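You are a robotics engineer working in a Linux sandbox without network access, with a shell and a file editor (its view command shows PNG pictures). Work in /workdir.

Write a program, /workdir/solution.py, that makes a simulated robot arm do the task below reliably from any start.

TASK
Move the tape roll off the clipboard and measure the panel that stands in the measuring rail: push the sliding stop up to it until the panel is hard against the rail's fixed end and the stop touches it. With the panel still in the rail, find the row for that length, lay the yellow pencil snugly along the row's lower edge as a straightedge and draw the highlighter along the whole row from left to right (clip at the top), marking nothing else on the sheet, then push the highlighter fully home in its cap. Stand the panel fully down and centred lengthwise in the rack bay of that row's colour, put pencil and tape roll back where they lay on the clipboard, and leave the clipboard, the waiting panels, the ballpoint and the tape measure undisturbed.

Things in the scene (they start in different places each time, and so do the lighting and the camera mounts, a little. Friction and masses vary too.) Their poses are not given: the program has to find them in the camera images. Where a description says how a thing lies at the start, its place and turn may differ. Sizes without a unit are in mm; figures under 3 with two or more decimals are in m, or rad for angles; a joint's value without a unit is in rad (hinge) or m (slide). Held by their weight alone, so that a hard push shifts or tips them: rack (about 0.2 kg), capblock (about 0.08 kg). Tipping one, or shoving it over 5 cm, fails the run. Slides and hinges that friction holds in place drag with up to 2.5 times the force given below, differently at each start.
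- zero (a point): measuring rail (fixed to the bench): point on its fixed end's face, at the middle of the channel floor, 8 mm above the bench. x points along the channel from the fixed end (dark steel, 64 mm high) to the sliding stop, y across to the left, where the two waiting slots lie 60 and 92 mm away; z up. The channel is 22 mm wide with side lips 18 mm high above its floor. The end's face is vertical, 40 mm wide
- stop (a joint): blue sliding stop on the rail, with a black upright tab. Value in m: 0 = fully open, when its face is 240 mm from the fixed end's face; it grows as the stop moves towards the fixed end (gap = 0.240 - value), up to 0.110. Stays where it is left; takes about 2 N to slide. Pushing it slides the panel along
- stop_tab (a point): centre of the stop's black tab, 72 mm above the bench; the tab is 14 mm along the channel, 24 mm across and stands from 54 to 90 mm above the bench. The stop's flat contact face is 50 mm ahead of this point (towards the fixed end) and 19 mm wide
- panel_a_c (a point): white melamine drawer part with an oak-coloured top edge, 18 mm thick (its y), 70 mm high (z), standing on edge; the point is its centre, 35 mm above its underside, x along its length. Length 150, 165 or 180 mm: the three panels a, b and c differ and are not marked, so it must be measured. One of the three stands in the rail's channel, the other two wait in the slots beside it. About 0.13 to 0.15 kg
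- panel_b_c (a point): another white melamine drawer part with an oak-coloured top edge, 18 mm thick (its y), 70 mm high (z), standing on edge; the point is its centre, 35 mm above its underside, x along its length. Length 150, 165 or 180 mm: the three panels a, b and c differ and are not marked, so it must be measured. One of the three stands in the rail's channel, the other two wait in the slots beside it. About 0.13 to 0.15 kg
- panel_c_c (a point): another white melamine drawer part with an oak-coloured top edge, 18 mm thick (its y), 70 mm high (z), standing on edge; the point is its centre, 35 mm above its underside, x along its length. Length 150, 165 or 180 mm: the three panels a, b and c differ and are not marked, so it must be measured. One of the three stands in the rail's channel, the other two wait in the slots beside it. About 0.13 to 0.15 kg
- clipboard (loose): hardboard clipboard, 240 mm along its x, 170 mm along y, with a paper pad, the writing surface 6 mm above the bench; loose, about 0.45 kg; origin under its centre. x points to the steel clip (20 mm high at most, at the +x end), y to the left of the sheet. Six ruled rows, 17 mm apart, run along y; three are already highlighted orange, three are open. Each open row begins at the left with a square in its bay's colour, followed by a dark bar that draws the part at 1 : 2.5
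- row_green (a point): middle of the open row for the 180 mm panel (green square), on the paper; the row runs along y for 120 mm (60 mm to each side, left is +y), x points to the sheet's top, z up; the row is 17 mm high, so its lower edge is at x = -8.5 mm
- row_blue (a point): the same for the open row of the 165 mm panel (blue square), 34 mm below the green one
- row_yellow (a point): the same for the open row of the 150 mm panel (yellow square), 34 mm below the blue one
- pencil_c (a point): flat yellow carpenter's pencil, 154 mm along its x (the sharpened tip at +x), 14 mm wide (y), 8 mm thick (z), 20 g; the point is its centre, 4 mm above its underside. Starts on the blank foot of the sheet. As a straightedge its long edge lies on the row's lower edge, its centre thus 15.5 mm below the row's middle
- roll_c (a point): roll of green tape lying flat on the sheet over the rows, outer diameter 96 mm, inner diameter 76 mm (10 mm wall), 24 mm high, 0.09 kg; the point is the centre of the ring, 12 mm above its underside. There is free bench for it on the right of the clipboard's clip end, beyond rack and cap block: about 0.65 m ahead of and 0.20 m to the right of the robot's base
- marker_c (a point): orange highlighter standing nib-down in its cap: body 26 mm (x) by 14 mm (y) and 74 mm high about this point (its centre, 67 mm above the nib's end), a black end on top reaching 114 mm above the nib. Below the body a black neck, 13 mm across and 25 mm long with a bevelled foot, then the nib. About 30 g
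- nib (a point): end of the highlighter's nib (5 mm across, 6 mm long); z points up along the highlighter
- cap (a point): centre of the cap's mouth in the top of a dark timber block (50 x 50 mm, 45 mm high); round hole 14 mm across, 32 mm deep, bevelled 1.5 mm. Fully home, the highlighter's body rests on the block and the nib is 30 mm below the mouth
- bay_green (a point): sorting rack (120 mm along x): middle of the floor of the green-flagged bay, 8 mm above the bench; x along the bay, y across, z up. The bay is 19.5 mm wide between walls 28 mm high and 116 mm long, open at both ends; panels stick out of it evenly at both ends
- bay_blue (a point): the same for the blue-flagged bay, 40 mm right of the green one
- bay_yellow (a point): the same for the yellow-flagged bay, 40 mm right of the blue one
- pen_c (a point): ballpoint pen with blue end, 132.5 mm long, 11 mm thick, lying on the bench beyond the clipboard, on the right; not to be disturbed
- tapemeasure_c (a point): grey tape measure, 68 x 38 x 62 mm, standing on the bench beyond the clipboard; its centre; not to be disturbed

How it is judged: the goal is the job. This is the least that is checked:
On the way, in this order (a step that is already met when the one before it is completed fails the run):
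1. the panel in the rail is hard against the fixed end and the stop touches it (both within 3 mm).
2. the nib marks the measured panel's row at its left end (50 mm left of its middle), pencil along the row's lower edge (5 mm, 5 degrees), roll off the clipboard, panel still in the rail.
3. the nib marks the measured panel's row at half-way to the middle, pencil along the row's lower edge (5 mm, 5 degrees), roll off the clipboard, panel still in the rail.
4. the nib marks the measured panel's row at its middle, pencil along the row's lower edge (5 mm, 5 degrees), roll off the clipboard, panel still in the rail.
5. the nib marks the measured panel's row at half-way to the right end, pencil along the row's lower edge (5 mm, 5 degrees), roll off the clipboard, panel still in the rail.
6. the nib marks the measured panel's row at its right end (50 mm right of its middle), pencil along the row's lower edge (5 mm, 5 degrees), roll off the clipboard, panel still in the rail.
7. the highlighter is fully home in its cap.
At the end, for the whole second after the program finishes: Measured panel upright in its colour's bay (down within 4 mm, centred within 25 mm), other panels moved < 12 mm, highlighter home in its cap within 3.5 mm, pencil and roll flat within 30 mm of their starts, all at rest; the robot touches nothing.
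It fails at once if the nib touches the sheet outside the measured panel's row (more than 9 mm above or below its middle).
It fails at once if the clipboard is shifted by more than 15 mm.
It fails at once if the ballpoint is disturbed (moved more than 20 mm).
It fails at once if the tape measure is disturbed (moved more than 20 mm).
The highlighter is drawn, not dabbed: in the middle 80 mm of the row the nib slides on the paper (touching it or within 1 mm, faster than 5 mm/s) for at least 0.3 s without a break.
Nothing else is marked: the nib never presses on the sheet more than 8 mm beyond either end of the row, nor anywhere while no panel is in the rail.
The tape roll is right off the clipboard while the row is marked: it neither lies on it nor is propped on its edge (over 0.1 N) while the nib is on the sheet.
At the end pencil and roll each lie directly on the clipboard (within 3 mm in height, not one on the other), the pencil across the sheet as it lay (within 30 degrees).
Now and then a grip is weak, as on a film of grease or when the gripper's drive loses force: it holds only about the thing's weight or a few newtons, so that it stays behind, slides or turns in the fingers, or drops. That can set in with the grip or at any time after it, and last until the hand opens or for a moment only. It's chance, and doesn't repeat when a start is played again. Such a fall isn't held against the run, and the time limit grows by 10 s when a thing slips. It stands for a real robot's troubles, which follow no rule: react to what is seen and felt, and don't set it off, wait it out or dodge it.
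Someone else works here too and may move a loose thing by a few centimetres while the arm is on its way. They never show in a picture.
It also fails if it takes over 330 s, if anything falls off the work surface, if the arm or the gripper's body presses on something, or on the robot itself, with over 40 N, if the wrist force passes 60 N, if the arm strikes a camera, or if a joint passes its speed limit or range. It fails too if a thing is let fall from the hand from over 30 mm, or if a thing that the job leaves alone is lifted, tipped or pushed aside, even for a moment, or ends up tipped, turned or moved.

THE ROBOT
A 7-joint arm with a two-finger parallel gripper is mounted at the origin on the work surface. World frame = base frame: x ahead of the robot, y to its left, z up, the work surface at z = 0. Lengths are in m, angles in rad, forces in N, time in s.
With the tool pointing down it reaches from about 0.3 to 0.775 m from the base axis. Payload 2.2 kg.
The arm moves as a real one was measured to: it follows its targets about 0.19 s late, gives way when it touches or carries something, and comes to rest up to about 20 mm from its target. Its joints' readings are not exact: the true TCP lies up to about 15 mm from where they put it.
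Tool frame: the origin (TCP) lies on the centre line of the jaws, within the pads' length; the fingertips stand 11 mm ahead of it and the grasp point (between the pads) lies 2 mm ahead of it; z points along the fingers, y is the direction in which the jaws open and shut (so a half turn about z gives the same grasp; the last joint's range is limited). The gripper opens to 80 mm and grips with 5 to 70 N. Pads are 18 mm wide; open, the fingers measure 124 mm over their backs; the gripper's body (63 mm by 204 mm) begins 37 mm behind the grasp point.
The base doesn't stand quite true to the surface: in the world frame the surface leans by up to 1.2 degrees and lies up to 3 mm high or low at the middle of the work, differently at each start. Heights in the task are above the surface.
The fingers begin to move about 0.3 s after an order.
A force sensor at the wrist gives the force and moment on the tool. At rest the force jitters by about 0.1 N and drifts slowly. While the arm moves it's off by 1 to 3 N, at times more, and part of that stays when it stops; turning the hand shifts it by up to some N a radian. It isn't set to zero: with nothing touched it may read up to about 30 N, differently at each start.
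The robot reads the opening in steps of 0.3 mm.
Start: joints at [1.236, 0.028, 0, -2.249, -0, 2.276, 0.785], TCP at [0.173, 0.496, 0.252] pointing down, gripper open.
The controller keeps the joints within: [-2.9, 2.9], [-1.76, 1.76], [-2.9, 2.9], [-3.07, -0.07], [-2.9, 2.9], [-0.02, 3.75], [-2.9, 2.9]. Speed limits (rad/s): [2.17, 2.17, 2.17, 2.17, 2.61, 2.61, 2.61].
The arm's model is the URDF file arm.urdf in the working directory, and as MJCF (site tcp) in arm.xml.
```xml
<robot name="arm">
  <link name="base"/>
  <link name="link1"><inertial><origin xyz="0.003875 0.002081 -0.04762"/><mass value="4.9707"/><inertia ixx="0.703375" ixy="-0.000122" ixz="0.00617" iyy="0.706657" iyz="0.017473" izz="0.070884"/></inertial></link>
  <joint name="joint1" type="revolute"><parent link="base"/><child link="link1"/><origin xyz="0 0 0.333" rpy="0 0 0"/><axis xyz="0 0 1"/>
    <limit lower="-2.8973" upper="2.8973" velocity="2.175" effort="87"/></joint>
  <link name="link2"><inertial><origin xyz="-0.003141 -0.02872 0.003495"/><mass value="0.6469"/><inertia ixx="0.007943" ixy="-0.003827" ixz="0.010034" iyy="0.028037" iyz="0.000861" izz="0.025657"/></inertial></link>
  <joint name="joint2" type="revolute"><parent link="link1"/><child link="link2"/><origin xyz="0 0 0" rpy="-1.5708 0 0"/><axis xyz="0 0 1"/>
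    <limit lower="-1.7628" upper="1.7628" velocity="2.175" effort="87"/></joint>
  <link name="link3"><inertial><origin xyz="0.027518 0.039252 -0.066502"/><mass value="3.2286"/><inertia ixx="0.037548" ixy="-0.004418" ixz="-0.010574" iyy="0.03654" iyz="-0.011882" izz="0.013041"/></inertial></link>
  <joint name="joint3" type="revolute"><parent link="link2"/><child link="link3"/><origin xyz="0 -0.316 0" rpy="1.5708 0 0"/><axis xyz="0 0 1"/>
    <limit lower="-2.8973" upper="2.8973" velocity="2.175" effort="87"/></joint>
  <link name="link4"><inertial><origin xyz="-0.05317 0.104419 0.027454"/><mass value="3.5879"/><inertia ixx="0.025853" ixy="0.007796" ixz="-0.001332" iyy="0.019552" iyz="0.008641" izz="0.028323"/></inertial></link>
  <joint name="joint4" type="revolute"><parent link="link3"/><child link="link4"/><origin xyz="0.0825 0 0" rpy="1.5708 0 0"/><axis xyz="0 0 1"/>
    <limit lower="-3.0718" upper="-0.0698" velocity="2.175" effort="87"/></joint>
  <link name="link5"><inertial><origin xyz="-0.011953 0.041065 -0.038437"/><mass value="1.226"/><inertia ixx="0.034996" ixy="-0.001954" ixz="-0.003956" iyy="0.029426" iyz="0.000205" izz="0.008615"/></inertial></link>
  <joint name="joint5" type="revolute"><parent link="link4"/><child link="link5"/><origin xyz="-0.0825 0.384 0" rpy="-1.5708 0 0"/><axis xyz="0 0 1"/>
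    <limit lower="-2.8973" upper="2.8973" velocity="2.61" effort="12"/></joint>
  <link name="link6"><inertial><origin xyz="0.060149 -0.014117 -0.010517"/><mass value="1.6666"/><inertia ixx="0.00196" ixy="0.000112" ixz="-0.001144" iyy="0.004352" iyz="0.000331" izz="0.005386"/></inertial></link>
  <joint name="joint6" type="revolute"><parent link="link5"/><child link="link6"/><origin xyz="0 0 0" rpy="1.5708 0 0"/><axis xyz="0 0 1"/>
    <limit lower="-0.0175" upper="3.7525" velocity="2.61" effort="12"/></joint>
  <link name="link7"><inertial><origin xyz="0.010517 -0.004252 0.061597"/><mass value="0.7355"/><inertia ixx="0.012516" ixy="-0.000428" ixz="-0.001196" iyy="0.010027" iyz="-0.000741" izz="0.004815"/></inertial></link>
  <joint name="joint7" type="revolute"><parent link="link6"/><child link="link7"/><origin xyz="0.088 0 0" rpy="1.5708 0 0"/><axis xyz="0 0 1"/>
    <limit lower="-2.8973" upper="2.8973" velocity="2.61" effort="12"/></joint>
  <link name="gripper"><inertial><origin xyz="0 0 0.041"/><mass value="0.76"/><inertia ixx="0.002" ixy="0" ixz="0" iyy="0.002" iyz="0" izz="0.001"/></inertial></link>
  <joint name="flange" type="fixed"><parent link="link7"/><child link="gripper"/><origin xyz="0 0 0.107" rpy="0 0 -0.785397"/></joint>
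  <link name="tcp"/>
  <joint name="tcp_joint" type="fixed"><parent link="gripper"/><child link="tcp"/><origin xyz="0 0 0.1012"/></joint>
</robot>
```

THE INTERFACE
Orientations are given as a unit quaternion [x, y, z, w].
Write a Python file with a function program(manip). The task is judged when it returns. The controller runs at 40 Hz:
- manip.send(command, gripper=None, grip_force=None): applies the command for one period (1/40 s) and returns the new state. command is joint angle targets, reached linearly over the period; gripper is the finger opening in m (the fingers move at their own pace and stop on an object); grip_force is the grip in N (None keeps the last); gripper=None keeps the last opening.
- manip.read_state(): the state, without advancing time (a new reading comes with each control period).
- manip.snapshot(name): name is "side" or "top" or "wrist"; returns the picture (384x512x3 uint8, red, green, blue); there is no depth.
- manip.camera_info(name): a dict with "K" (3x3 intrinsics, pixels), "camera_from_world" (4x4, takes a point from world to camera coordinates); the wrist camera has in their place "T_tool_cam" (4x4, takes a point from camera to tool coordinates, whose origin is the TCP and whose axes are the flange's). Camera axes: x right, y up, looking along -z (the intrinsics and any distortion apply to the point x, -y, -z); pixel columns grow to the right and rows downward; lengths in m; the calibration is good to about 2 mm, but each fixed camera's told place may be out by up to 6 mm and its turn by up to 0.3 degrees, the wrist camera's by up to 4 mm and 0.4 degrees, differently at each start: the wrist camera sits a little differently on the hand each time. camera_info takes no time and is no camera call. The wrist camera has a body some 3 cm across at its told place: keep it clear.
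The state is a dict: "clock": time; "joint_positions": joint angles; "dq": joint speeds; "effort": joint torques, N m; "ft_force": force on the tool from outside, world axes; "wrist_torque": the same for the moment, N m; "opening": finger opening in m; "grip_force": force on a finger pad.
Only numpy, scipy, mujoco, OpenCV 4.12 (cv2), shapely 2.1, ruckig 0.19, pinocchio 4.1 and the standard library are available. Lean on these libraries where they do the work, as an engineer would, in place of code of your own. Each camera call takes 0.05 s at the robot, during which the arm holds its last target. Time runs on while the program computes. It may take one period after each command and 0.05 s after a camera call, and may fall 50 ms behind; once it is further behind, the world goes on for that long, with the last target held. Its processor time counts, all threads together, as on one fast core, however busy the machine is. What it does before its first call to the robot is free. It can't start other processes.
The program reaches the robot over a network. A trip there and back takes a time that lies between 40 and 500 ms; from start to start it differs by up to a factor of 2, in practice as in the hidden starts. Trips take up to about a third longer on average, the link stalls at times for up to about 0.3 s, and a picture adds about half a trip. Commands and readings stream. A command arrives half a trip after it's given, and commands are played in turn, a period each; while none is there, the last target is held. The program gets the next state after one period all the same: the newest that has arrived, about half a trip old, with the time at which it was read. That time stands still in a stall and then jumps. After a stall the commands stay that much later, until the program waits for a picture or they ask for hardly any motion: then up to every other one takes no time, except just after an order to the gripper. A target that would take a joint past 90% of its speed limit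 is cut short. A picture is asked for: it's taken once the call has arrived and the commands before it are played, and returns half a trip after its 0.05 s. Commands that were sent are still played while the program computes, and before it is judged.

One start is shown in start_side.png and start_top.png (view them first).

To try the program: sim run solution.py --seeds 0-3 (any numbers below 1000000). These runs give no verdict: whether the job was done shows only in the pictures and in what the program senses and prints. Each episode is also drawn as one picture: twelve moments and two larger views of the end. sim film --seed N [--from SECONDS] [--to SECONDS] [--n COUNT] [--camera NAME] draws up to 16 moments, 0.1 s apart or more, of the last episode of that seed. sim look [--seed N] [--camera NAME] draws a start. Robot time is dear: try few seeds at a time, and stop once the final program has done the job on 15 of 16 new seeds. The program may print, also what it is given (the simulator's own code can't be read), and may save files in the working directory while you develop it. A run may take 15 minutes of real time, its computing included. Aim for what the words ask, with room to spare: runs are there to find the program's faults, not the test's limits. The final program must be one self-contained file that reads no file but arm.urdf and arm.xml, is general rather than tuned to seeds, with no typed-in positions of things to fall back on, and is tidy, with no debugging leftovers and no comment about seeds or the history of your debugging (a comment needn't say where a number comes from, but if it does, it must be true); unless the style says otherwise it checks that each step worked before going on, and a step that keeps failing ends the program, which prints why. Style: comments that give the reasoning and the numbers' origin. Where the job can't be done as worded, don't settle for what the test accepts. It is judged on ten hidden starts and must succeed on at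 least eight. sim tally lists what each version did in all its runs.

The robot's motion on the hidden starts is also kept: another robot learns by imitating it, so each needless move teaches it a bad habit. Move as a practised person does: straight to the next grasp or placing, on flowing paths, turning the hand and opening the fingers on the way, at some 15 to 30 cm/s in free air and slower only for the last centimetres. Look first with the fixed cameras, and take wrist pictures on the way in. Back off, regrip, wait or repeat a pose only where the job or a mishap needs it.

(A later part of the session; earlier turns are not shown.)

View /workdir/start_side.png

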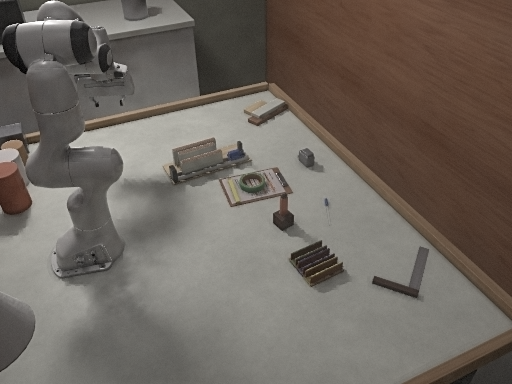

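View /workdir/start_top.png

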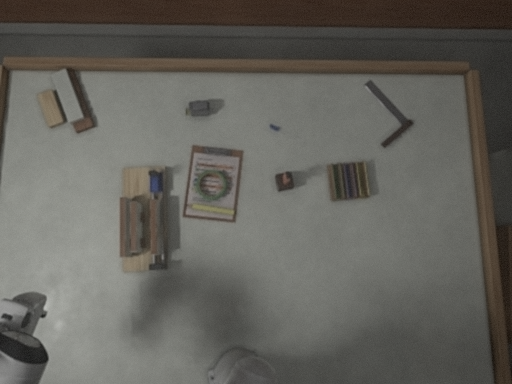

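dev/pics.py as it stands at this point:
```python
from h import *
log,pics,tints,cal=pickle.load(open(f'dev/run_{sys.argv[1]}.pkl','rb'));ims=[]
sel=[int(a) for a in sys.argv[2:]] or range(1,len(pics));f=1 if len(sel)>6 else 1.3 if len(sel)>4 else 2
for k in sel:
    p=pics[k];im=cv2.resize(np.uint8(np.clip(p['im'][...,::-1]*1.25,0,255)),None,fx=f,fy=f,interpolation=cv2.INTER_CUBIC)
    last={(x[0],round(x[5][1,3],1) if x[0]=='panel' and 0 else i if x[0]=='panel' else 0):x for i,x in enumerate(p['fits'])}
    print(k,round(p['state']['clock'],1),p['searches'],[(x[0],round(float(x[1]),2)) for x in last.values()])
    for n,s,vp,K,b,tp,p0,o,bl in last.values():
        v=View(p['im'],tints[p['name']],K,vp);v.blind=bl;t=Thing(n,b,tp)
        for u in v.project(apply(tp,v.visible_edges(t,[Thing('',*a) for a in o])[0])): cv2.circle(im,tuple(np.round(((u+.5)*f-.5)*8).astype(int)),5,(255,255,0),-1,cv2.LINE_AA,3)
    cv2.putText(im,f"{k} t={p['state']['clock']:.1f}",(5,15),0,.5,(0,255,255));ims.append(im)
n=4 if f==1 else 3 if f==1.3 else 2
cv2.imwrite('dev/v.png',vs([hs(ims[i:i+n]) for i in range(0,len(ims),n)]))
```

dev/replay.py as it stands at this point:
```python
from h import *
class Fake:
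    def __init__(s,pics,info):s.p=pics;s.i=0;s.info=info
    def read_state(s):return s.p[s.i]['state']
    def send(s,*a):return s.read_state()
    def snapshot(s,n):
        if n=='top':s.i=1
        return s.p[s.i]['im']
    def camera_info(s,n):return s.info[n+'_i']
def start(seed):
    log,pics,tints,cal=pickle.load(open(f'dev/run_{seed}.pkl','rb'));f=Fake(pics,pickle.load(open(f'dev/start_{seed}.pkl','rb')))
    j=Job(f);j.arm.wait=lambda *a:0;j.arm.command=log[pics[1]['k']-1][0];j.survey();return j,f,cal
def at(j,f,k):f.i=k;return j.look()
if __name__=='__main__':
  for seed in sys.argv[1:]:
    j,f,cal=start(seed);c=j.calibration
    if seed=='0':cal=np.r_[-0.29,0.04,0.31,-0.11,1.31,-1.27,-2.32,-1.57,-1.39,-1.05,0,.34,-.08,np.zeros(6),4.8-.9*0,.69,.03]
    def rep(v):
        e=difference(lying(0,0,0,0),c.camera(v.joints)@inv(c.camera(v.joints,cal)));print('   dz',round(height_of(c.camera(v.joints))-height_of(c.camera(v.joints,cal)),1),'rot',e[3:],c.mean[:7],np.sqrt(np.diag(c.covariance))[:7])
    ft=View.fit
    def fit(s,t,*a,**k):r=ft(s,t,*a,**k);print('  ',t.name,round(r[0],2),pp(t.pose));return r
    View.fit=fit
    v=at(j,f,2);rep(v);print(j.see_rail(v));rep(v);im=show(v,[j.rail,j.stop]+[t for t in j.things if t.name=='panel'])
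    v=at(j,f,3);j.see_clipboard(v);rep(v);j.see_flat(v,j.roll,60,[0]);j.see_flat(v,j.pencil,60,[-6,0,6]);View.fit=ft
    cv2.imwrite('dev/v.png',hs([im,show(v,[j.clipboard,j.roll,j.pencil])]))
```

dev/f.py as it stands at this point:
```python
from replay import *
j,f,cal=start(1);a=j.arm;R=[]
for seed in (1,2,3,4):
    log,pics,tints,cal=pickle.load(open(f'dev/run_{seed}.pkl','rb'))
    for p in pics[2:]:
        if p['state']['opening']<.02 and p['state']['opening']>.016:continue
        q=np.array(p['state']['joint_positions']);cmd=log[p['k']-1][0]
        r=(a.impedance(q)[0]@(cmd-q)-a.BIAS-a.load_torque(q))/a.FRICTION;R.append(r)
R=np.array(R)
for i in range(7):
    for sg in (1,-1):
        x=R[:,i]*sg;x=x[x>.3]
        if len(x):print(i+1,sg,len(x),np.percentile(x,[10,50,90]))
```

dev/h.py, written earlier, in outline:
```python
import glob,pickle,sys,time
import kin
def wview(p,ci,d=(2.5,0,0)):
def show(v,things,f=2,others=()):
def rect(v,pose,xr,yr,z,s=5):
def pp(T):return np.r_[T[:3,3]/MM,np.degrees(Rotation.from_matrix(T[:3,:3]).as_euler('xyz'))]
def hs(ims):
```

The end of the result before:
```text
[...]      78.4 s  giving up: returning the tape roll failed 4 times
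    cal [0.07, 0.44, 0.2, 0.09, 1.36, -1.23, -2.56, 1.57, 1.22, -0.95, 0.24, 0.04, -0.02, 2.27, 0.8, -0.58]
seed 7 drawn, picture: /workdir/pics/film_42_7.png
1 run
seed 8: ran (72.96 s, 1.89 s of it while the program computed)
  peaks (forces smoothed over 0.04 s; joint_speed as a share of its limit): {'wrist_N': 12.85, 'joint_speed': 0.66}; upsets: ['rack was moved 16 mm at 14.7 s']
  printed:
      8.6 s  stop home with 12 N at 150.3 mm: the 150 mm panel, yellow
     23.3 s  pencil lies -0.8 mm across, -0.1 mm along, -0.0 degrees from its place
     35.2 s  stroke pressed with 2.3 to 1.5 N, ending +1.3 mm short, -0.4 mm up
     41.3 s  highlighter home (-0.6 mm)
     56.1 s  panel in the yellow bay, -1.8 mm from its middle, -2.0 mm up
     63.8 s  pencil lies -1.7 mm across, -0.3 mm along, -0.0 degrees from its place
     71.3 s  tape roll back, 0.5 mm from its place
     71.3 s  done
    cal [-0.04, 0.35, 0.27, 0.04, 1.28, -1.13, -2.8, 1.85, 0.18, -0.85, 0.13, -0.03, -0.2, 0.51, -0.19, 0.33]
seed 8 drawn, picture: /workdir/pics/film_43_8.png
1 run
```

```bash
cd /workdir && python3 dev/pics.py 7 14 15 16 17
```

View /workdir/dev/v.png

View /workdir/pics/film_42_7.png

```text
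14 65.4 [('clipboard', 0.74), ('pencil', 0.94)] [('clipboard', 0.98), ('pencil', 1.0)]
15 68.1 [('tape roll', 0.89)] [('tape roll', 0.78)]
16 70.8 [('tape roll', 0.89)] [('tape roll', 0.89)]
17 73.4 [('tape roll', 0.87)] [('tape roll', 0.64)]
```

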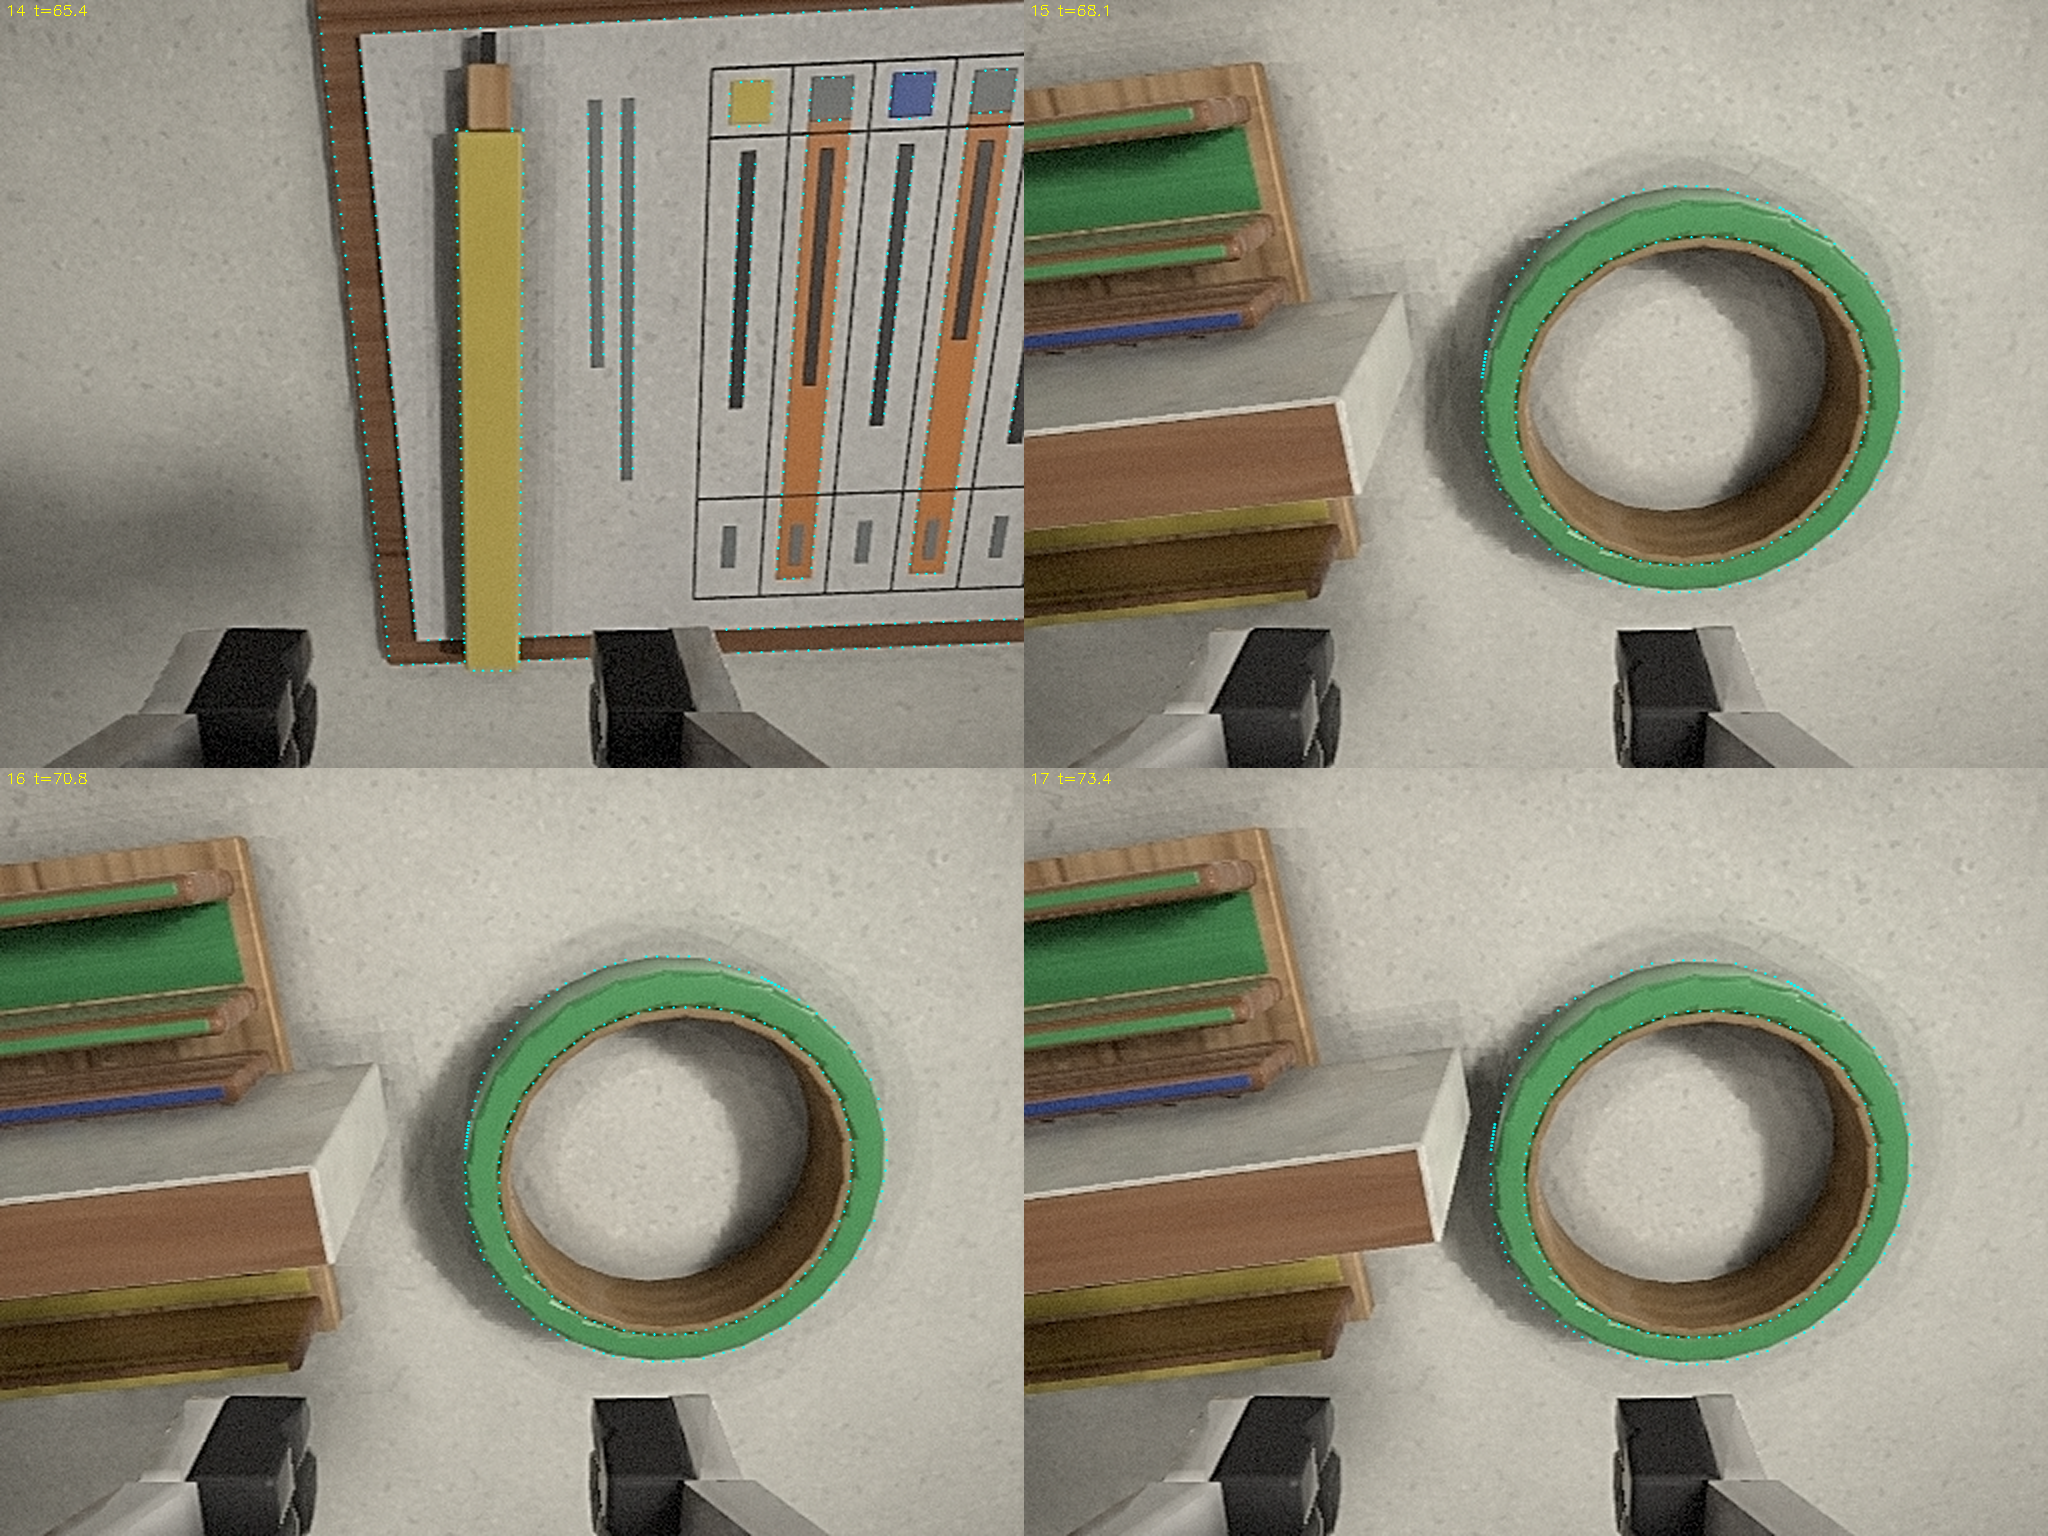

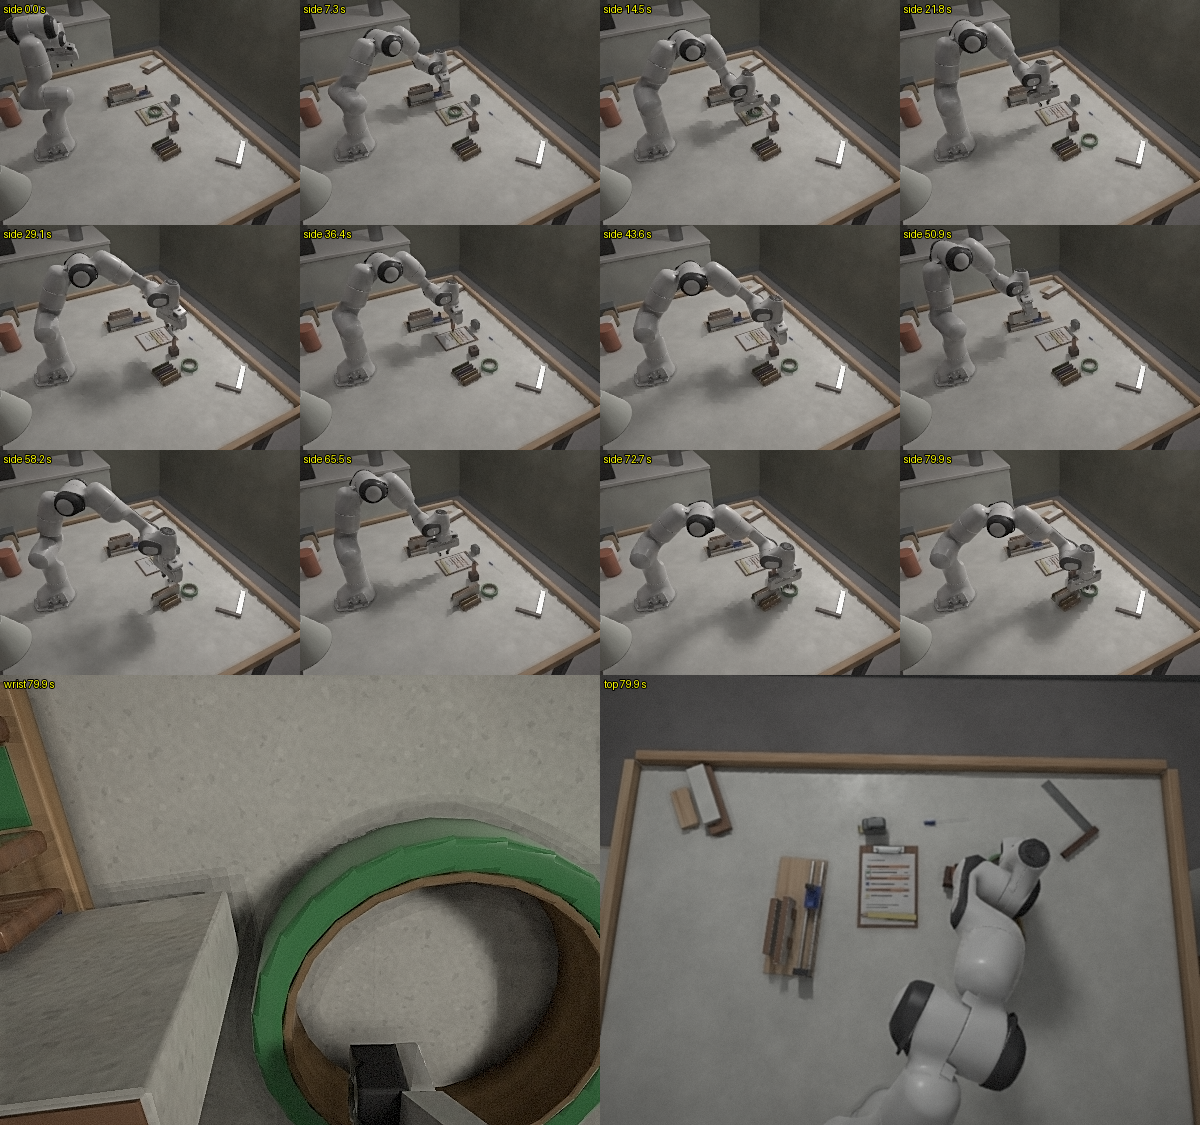

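```bash
cd /workdir && python3 dev/pics.py 6 6 7 8 9; cat > dev/f.py <<'E'
from replay import *
log,pics,tints,cal=pickle.load(open(f'dev/run_{sys.argv[1]}.pkl','rb'))
p=pics[7];R=[x for x in p['fits'] if x[0]=='clipboard'][0][5];print(pp(R));R=lying(*R[:2,3]/MM,0,yaw_of(R))
for l in log[p['k']:p['k']+230:6]:print(round(l[1]['clock'],2),offset(R,l[2]@shift(z=88)),offset(R,l[3]@shift(z=88)),l[1]['ft_force']-l[4],l[1]['opening'],round(l[1]['grip_force'],1))
E
python3 dev/f.py 6
```

View /workdir/dev/v.png

```text
6 28.2 [('cap block', 0.79), ('cap block', 0.85)] [('cap block', 0.66), ('highlighter', 0.75)]
7 33.2 [('clipboard', 0.74)] [('clipboard', 0.97), ('pencil', 0.93)]
8 39.9 [('cap block', 0.85)] [('cap block', 0.81)]
9 44.1 [('cap block', 0.85), ('cap block', 0.86)] [('cap block', 0.75), ('highlighter', 0.9)]
[554.18 145.94  -0.42  -0.2    0.25   4.53]
33.32 [39.49 59.58 38.15] [39.9  59.59 37.95] [-0.27 -0.9  -0.51] 0.013779999999999999 45.0
33.47 [39.49 59.7  31.05] [39.88 59.59 37.93] [-0.21 -0.85 -0.28] 0.013779999999999999 45.0
33.62 [39.48 59.94 17.42] [39.65 59.54 37.08] [-0.6  -0.91  0.06] 0.013779999999999999 45.0
33.75 [39.47 60.   13.3 ] [39.43 59.5  29.  ] [ 0.97 -0.07 -0.46] 0.013779999999999999 45.0
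33.92 [39.47 60.   10.3 ] [39.22 59.64 15.12] [-0.19 -0.49 -1.02] 0.013779999999999999 45.0
34.03 [39.47 60.    6.81] [39.   59.63 13.07] [-0.14 -0.87  0.06] 0.013779999999999999 45.0
34.22 [39.47 60.    5.19] [38.99 59.6  10.36] [-0.09 -1.12 -0.36] 0.013779999999999999 45.0
34.37 [39.47 60.    5.12] [39.55 59.79  8.55] [-0.39 -1.11  1.55] 0.013779999999999999 45.0
34.52 [39.47 60.    5.12] [39.68 59.83  8.62] [-0.19 -0.92  0.87] 0.013779999999999999 45.0
34.65 [39.47 59.97  5.12] [39.59 59.82  8.43] [-0.13 -0.7   2.88] 0.013779999999999999 45.0
34.8 [39.48 59.25  5.12] [39.59 59.81  8.42] [-0.11 -0.7   2.7 ] 0.013779999999999999 45.0
34.97 [39.48 56.87  5.12] [39.6  59.82  8.43] [-0.21 -0.85  3.  ] 0.013779999999999999 45.0
35.08 [39.5  52.25  5.12] [39.62 59.61  8.4 ] [-0.36 -0.06  3.25] 0.013779999999999999 45.0
35.26 [39.52 45.19  5.12] [39.77 58.07  8.39] [-0.59  0.65  2.81] 0.013779999999999999 45.0
35.42 [39.55 35.82  5.12] [40.11 52.92  8.42] [-0.04  0.73  2.86] 0.013779999999999999 45.0
35.56 [39.59 24.5   5.12] [40.41 44.94  8.41] [0.4  0.51 2.5 ] 0.013779999999999999 45.0
35.72 [39.63 11.8   5.12] [40.59 34.21  8.41] [-0.06  0.52  2.46] 0.013779999999999999 45.0
35.87 [39.68 -1.6   5.12] [40.67 23.    8.42] [-0.24  1.    2.36] 0.013779999999999999 45.0
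36.02 [ 39.72 -14.95   5.12] [40.75 10.14  8.44] [0.23 0.73 3.03] 0.013779999999999999 45.0
36.16 [ 39.76 -27.51   5.12] [40.81 -2.75  8.44] [-0.18 -0.03  3.33] 0.013779999999999999 45.0
36.27 [ 39.8  -38.61   5.12] [ 40.86 -13.21   8.46] [-0.06  0.22  3.56] 0.013779999999999999 45.0
36.4 [ 39.83 -47.71   5.12] [ 40.91 -23.76   8.48] [-0.23  0.13  2.07] 0.013779999999999999 45.0
36.61 [ 39.85 -54.47   5.12] [ 40.92 -38.83   8.48] [-0.88 -0.14  2.89] 0.013779999999999999 45.0
36.77 [ 39.86 -58.79   5.12] [ 40.88 -44.72   8.5 ] [0.23 0.16 3.04] 0.013779999999999999 45.0
36.92 [ 39.87 -60.92   5.12] [ 40.82 -46.34   8.48] [-0.36  1.22  3.09] 0.013779999999999999 45.0
37.06 [ 39.87 -61.49   5.12] [ 40.83 -50.5    8.51] [-0.73  0.44  3.49] 0.013779999999999999 45.0
37.22 [ 39.87 -61.5    5.12] [ 40.9  -55.98   8.49] [-0.05  0.23  2.95] 0.013779999999999999 45.0
37.33 [ 39.87 -61.5    5.12] [ 40.96 -58.29   8.51] [-0.33  0.2   2.92] 0.013779999999999999 45.0
37.52 [ 39.87 -61.5    5.16] [ 40.97 -59.14   8.5 ] [-0.31  0.53  2.95] 0.013779999999999999 45.0
37.67 [ 39.87 -61.5   13.6 ] [ 40.97 -59.1    8.5 ] [-0.36  0.4   2.8 ] 0.013779999999999999 45.0
37.81 [ 39.87 -61.5   37.69] [ 41.19 -59.29   9.14] [-0.08 -0.91 -1.3 ] 0.013779999999999999 45.0
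37.92 [ 39.21 -62.62  58.78] [ 41.03 -60.58  16.18] [-0.39  0.02 -2.58] 0.013779999999999999 45.0
38.11 [ 34.13 -71.15  63.36] [ 39.47 -61.76  45.08] [-0.14 -0.79  0.43] 0.013779999999999999 45.0
38.23 [ 22.09 -91.41  63.87] [ 38.45 -62.85  61.05] [-0.1   0.29  0.8 ] 0.013779999999999999 45.0
38.42 [   2.93 -123.63   64.67] [ 30.58 -76.04  64.96] [ 1.   -0.54  0.23] 0.013779999999999999 45.0
38.57 [ -21.69 -165.04   65.7 ] [  16.82 -100.87   63.7 ] [-0.14 -0.01 -1.02] 0.013779999999999999 45.0
38.72 [ -48.98 -210.93   66.84] [  -4.57 -137.24   64.08] [1.31 0.36 0.61] 0.013779999999999999 45.0
38.85 [ -75.62 -255.74   67.96] [ -27.77 -176.07   65.4 ] [0.16 0.63 0.85] 0.013779999999999999 45.0
39.01 [ -98.41 -294.08   68.91] [ -57.3  -225.09   67.14] [ 0.45  0.01 -1.37] 0.013779999999999999 45.0
```

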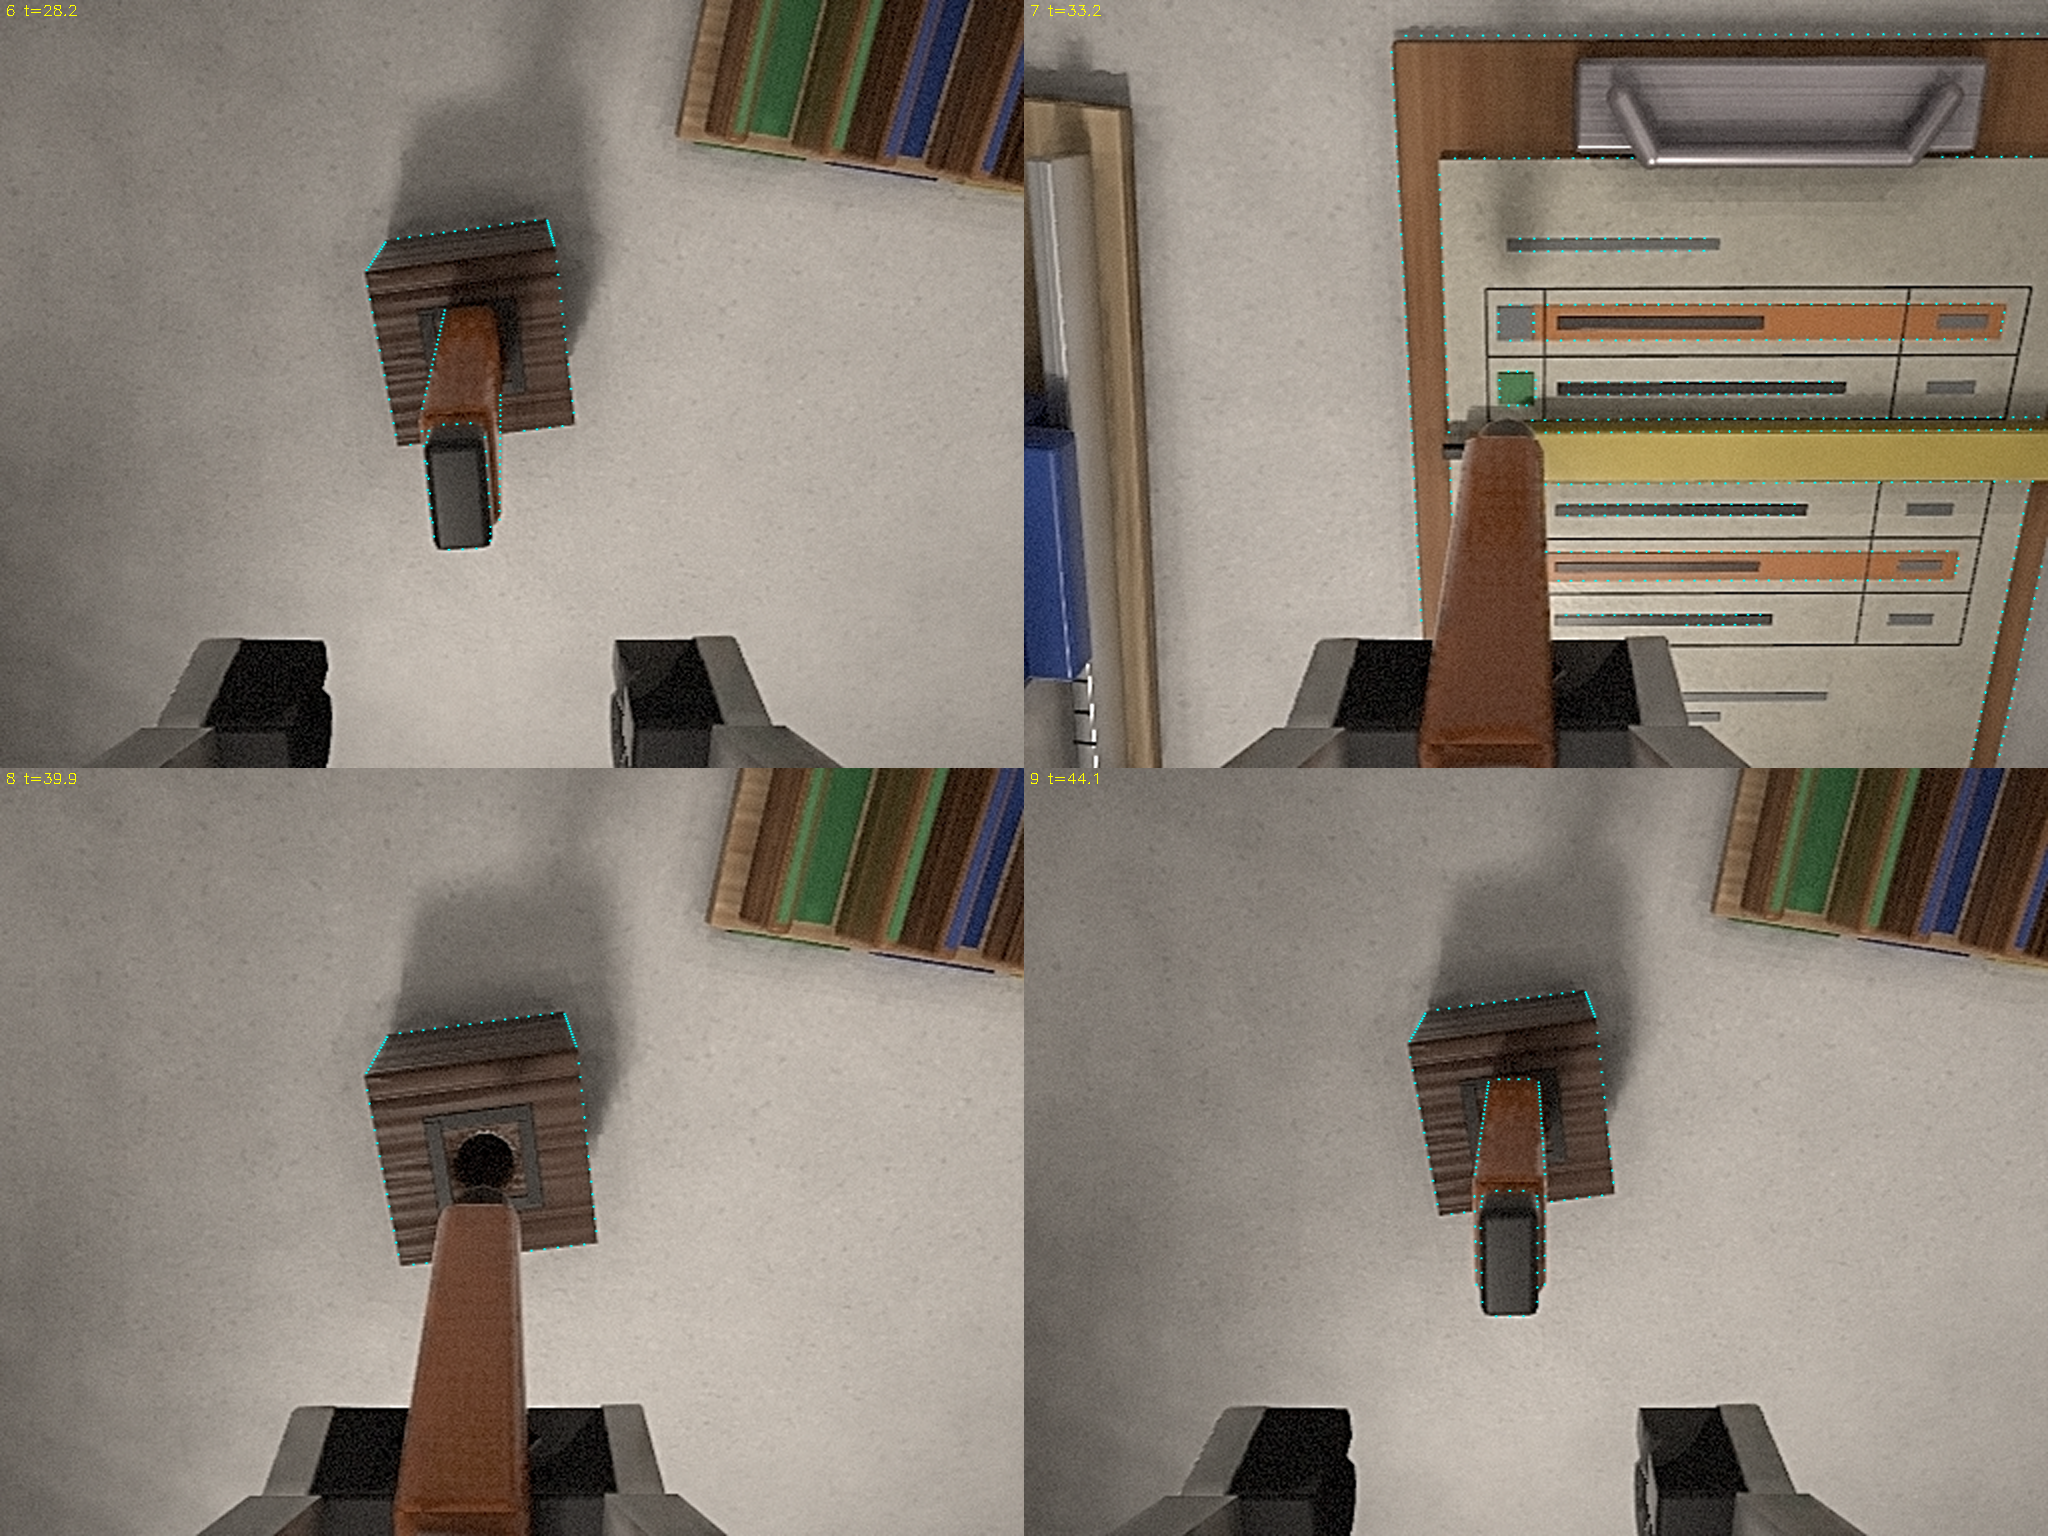

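```bash
cd /workdir && cat > dev/f.py <<'E'
from replay import *
import h
for seed in (1,4,5,6,7,8):
    j,f,cal=start(seed);c=j.calibration;c.mean[:22]=cal[:22];c.publish()
    log=pickle.load(open(f'dev/run_{seed}.pkl','rb'))[0]
    v=at(j,f,7);pen=j.arm.pose@inv(shift(z=88)@DOWN)
    H=np.arange(-40,125,.25);front=apply(pen,np.array([[12.3,0,z] for z in H])*MM);r,g,_=v.colours_at(front,(1,len(H)),blur=.7)[0].T
    dull=r-g<.5*np.median((r-g)[np.abs(H-70)<10]);dull[[0,-1]]=True
    k=f.p[6]['k'];i=[i for i in range(k,k+200) if log[i][1]['grip_force']>30][0]
    k7=f.p[7]['k'];zs=[height_of(j.arm.tool_pose(l[1]['joint_positions'])) for l in log[k7:k7+150]]
    pc=[(n,inv([x for x in p['fits'] if x[0]=='clipboard'][-1][5])@[x for x in p['fits'] if x[0]=='pencil'][-1][5]) for n,p in enumerate(f.p) if {'pencil','clipboard'}<={x[0] for x in p['fits']}]
    print(seed,'foot',H[dull&(H<70)][-1],'top',H[dull&(H>70)][0],'grip z then',round(height_of(log[i][3]),1),'final cal',round(height_of(j.arm.tool_pose(log[i][1]['joint_positions'])),1),'stroke z',round(min(zs),1),'cap fit z',[round(height_of(x[5]),1) for p in f.p[6:10] for x in p['fits'] if x[0]=='cap block'],[(n,pp(T)[[0,1,5]]) for n,T in pc[1:4]])
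E
python3 dev/f.py
```

```text
1 foot 32.5 top 124.75 grip z then 103.4 final cal 102.8 stroke z 93.9 cap fit z [np.float64(0.5), np.float64(0.3), np.float64(0.2)] [(5, array([-45.1 ,  -0.07,  89.91])), (7, array([-44.93,  -0.66,  89.87])), (13, array([-44.9 ,  -0.12,  89.94]))]
4 foot 30.0 top 105.75 grip z then 103.8 final cal 103.1 stroke z 94.3 cap fit z [np.float64(0.4), np.float64(0.4), np.float64(0.2)] [(5, array([22.86,  0.06, 90.08])), (7, array([22.82, -0.56, 90.01])), (13, array([23.17, -0.36, 90.12]))]
5 foot 34.0 top 107.75 grip z then 103.2 final cal 102.6 stroke z 93.6 cap fit z [np.float64(0.6), np.float64(0.3), np.float64(0.1)] [(5, array([22.8 , -0.45, 89.96])), (7, array([22.79, -0.84, 90.1 ])), (13, array([23.04, -0.48, 89.93]))]
6 foot 29.75 top 124.75 grip z then 103.1 final cal 102.4 stroke z 96.3 cap fit z [np.float64(0.6), np.float64(0.3), np.float64(0.1)] [(5, array([22.44,  0.31, 89.89])), (7, array([22.43,  0.12, 90.19])), (13, array([22.84, -0.02, 89.86]))]
7 foot 28.75 top 105.25 grip z then 103.9 final cal 103.4 stroke z 94.3 cap fit z [np.float64(0.1), np.float64(0.0), np.float64(0.0)] [(5, array([-9.93,  1.75, 90.18])), (7, array([-10.21,   1.35,  90.42])), (13, array([-9.98,  1.45, 90.3 ]))]
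8 foot 33.5 top 124.75 grip z then 103.2 final cal 103.0 stroke z 93.8 cap fit z [np.float64(0.4), np.float64(0.2), np.float64(0.1)] [(5, array([-44.34,   0.28,  89.96])), (7, array([-44.36,  -0.48,  90.16])), (13, array([-44.32,   0.2 ,  89.89]))]
```

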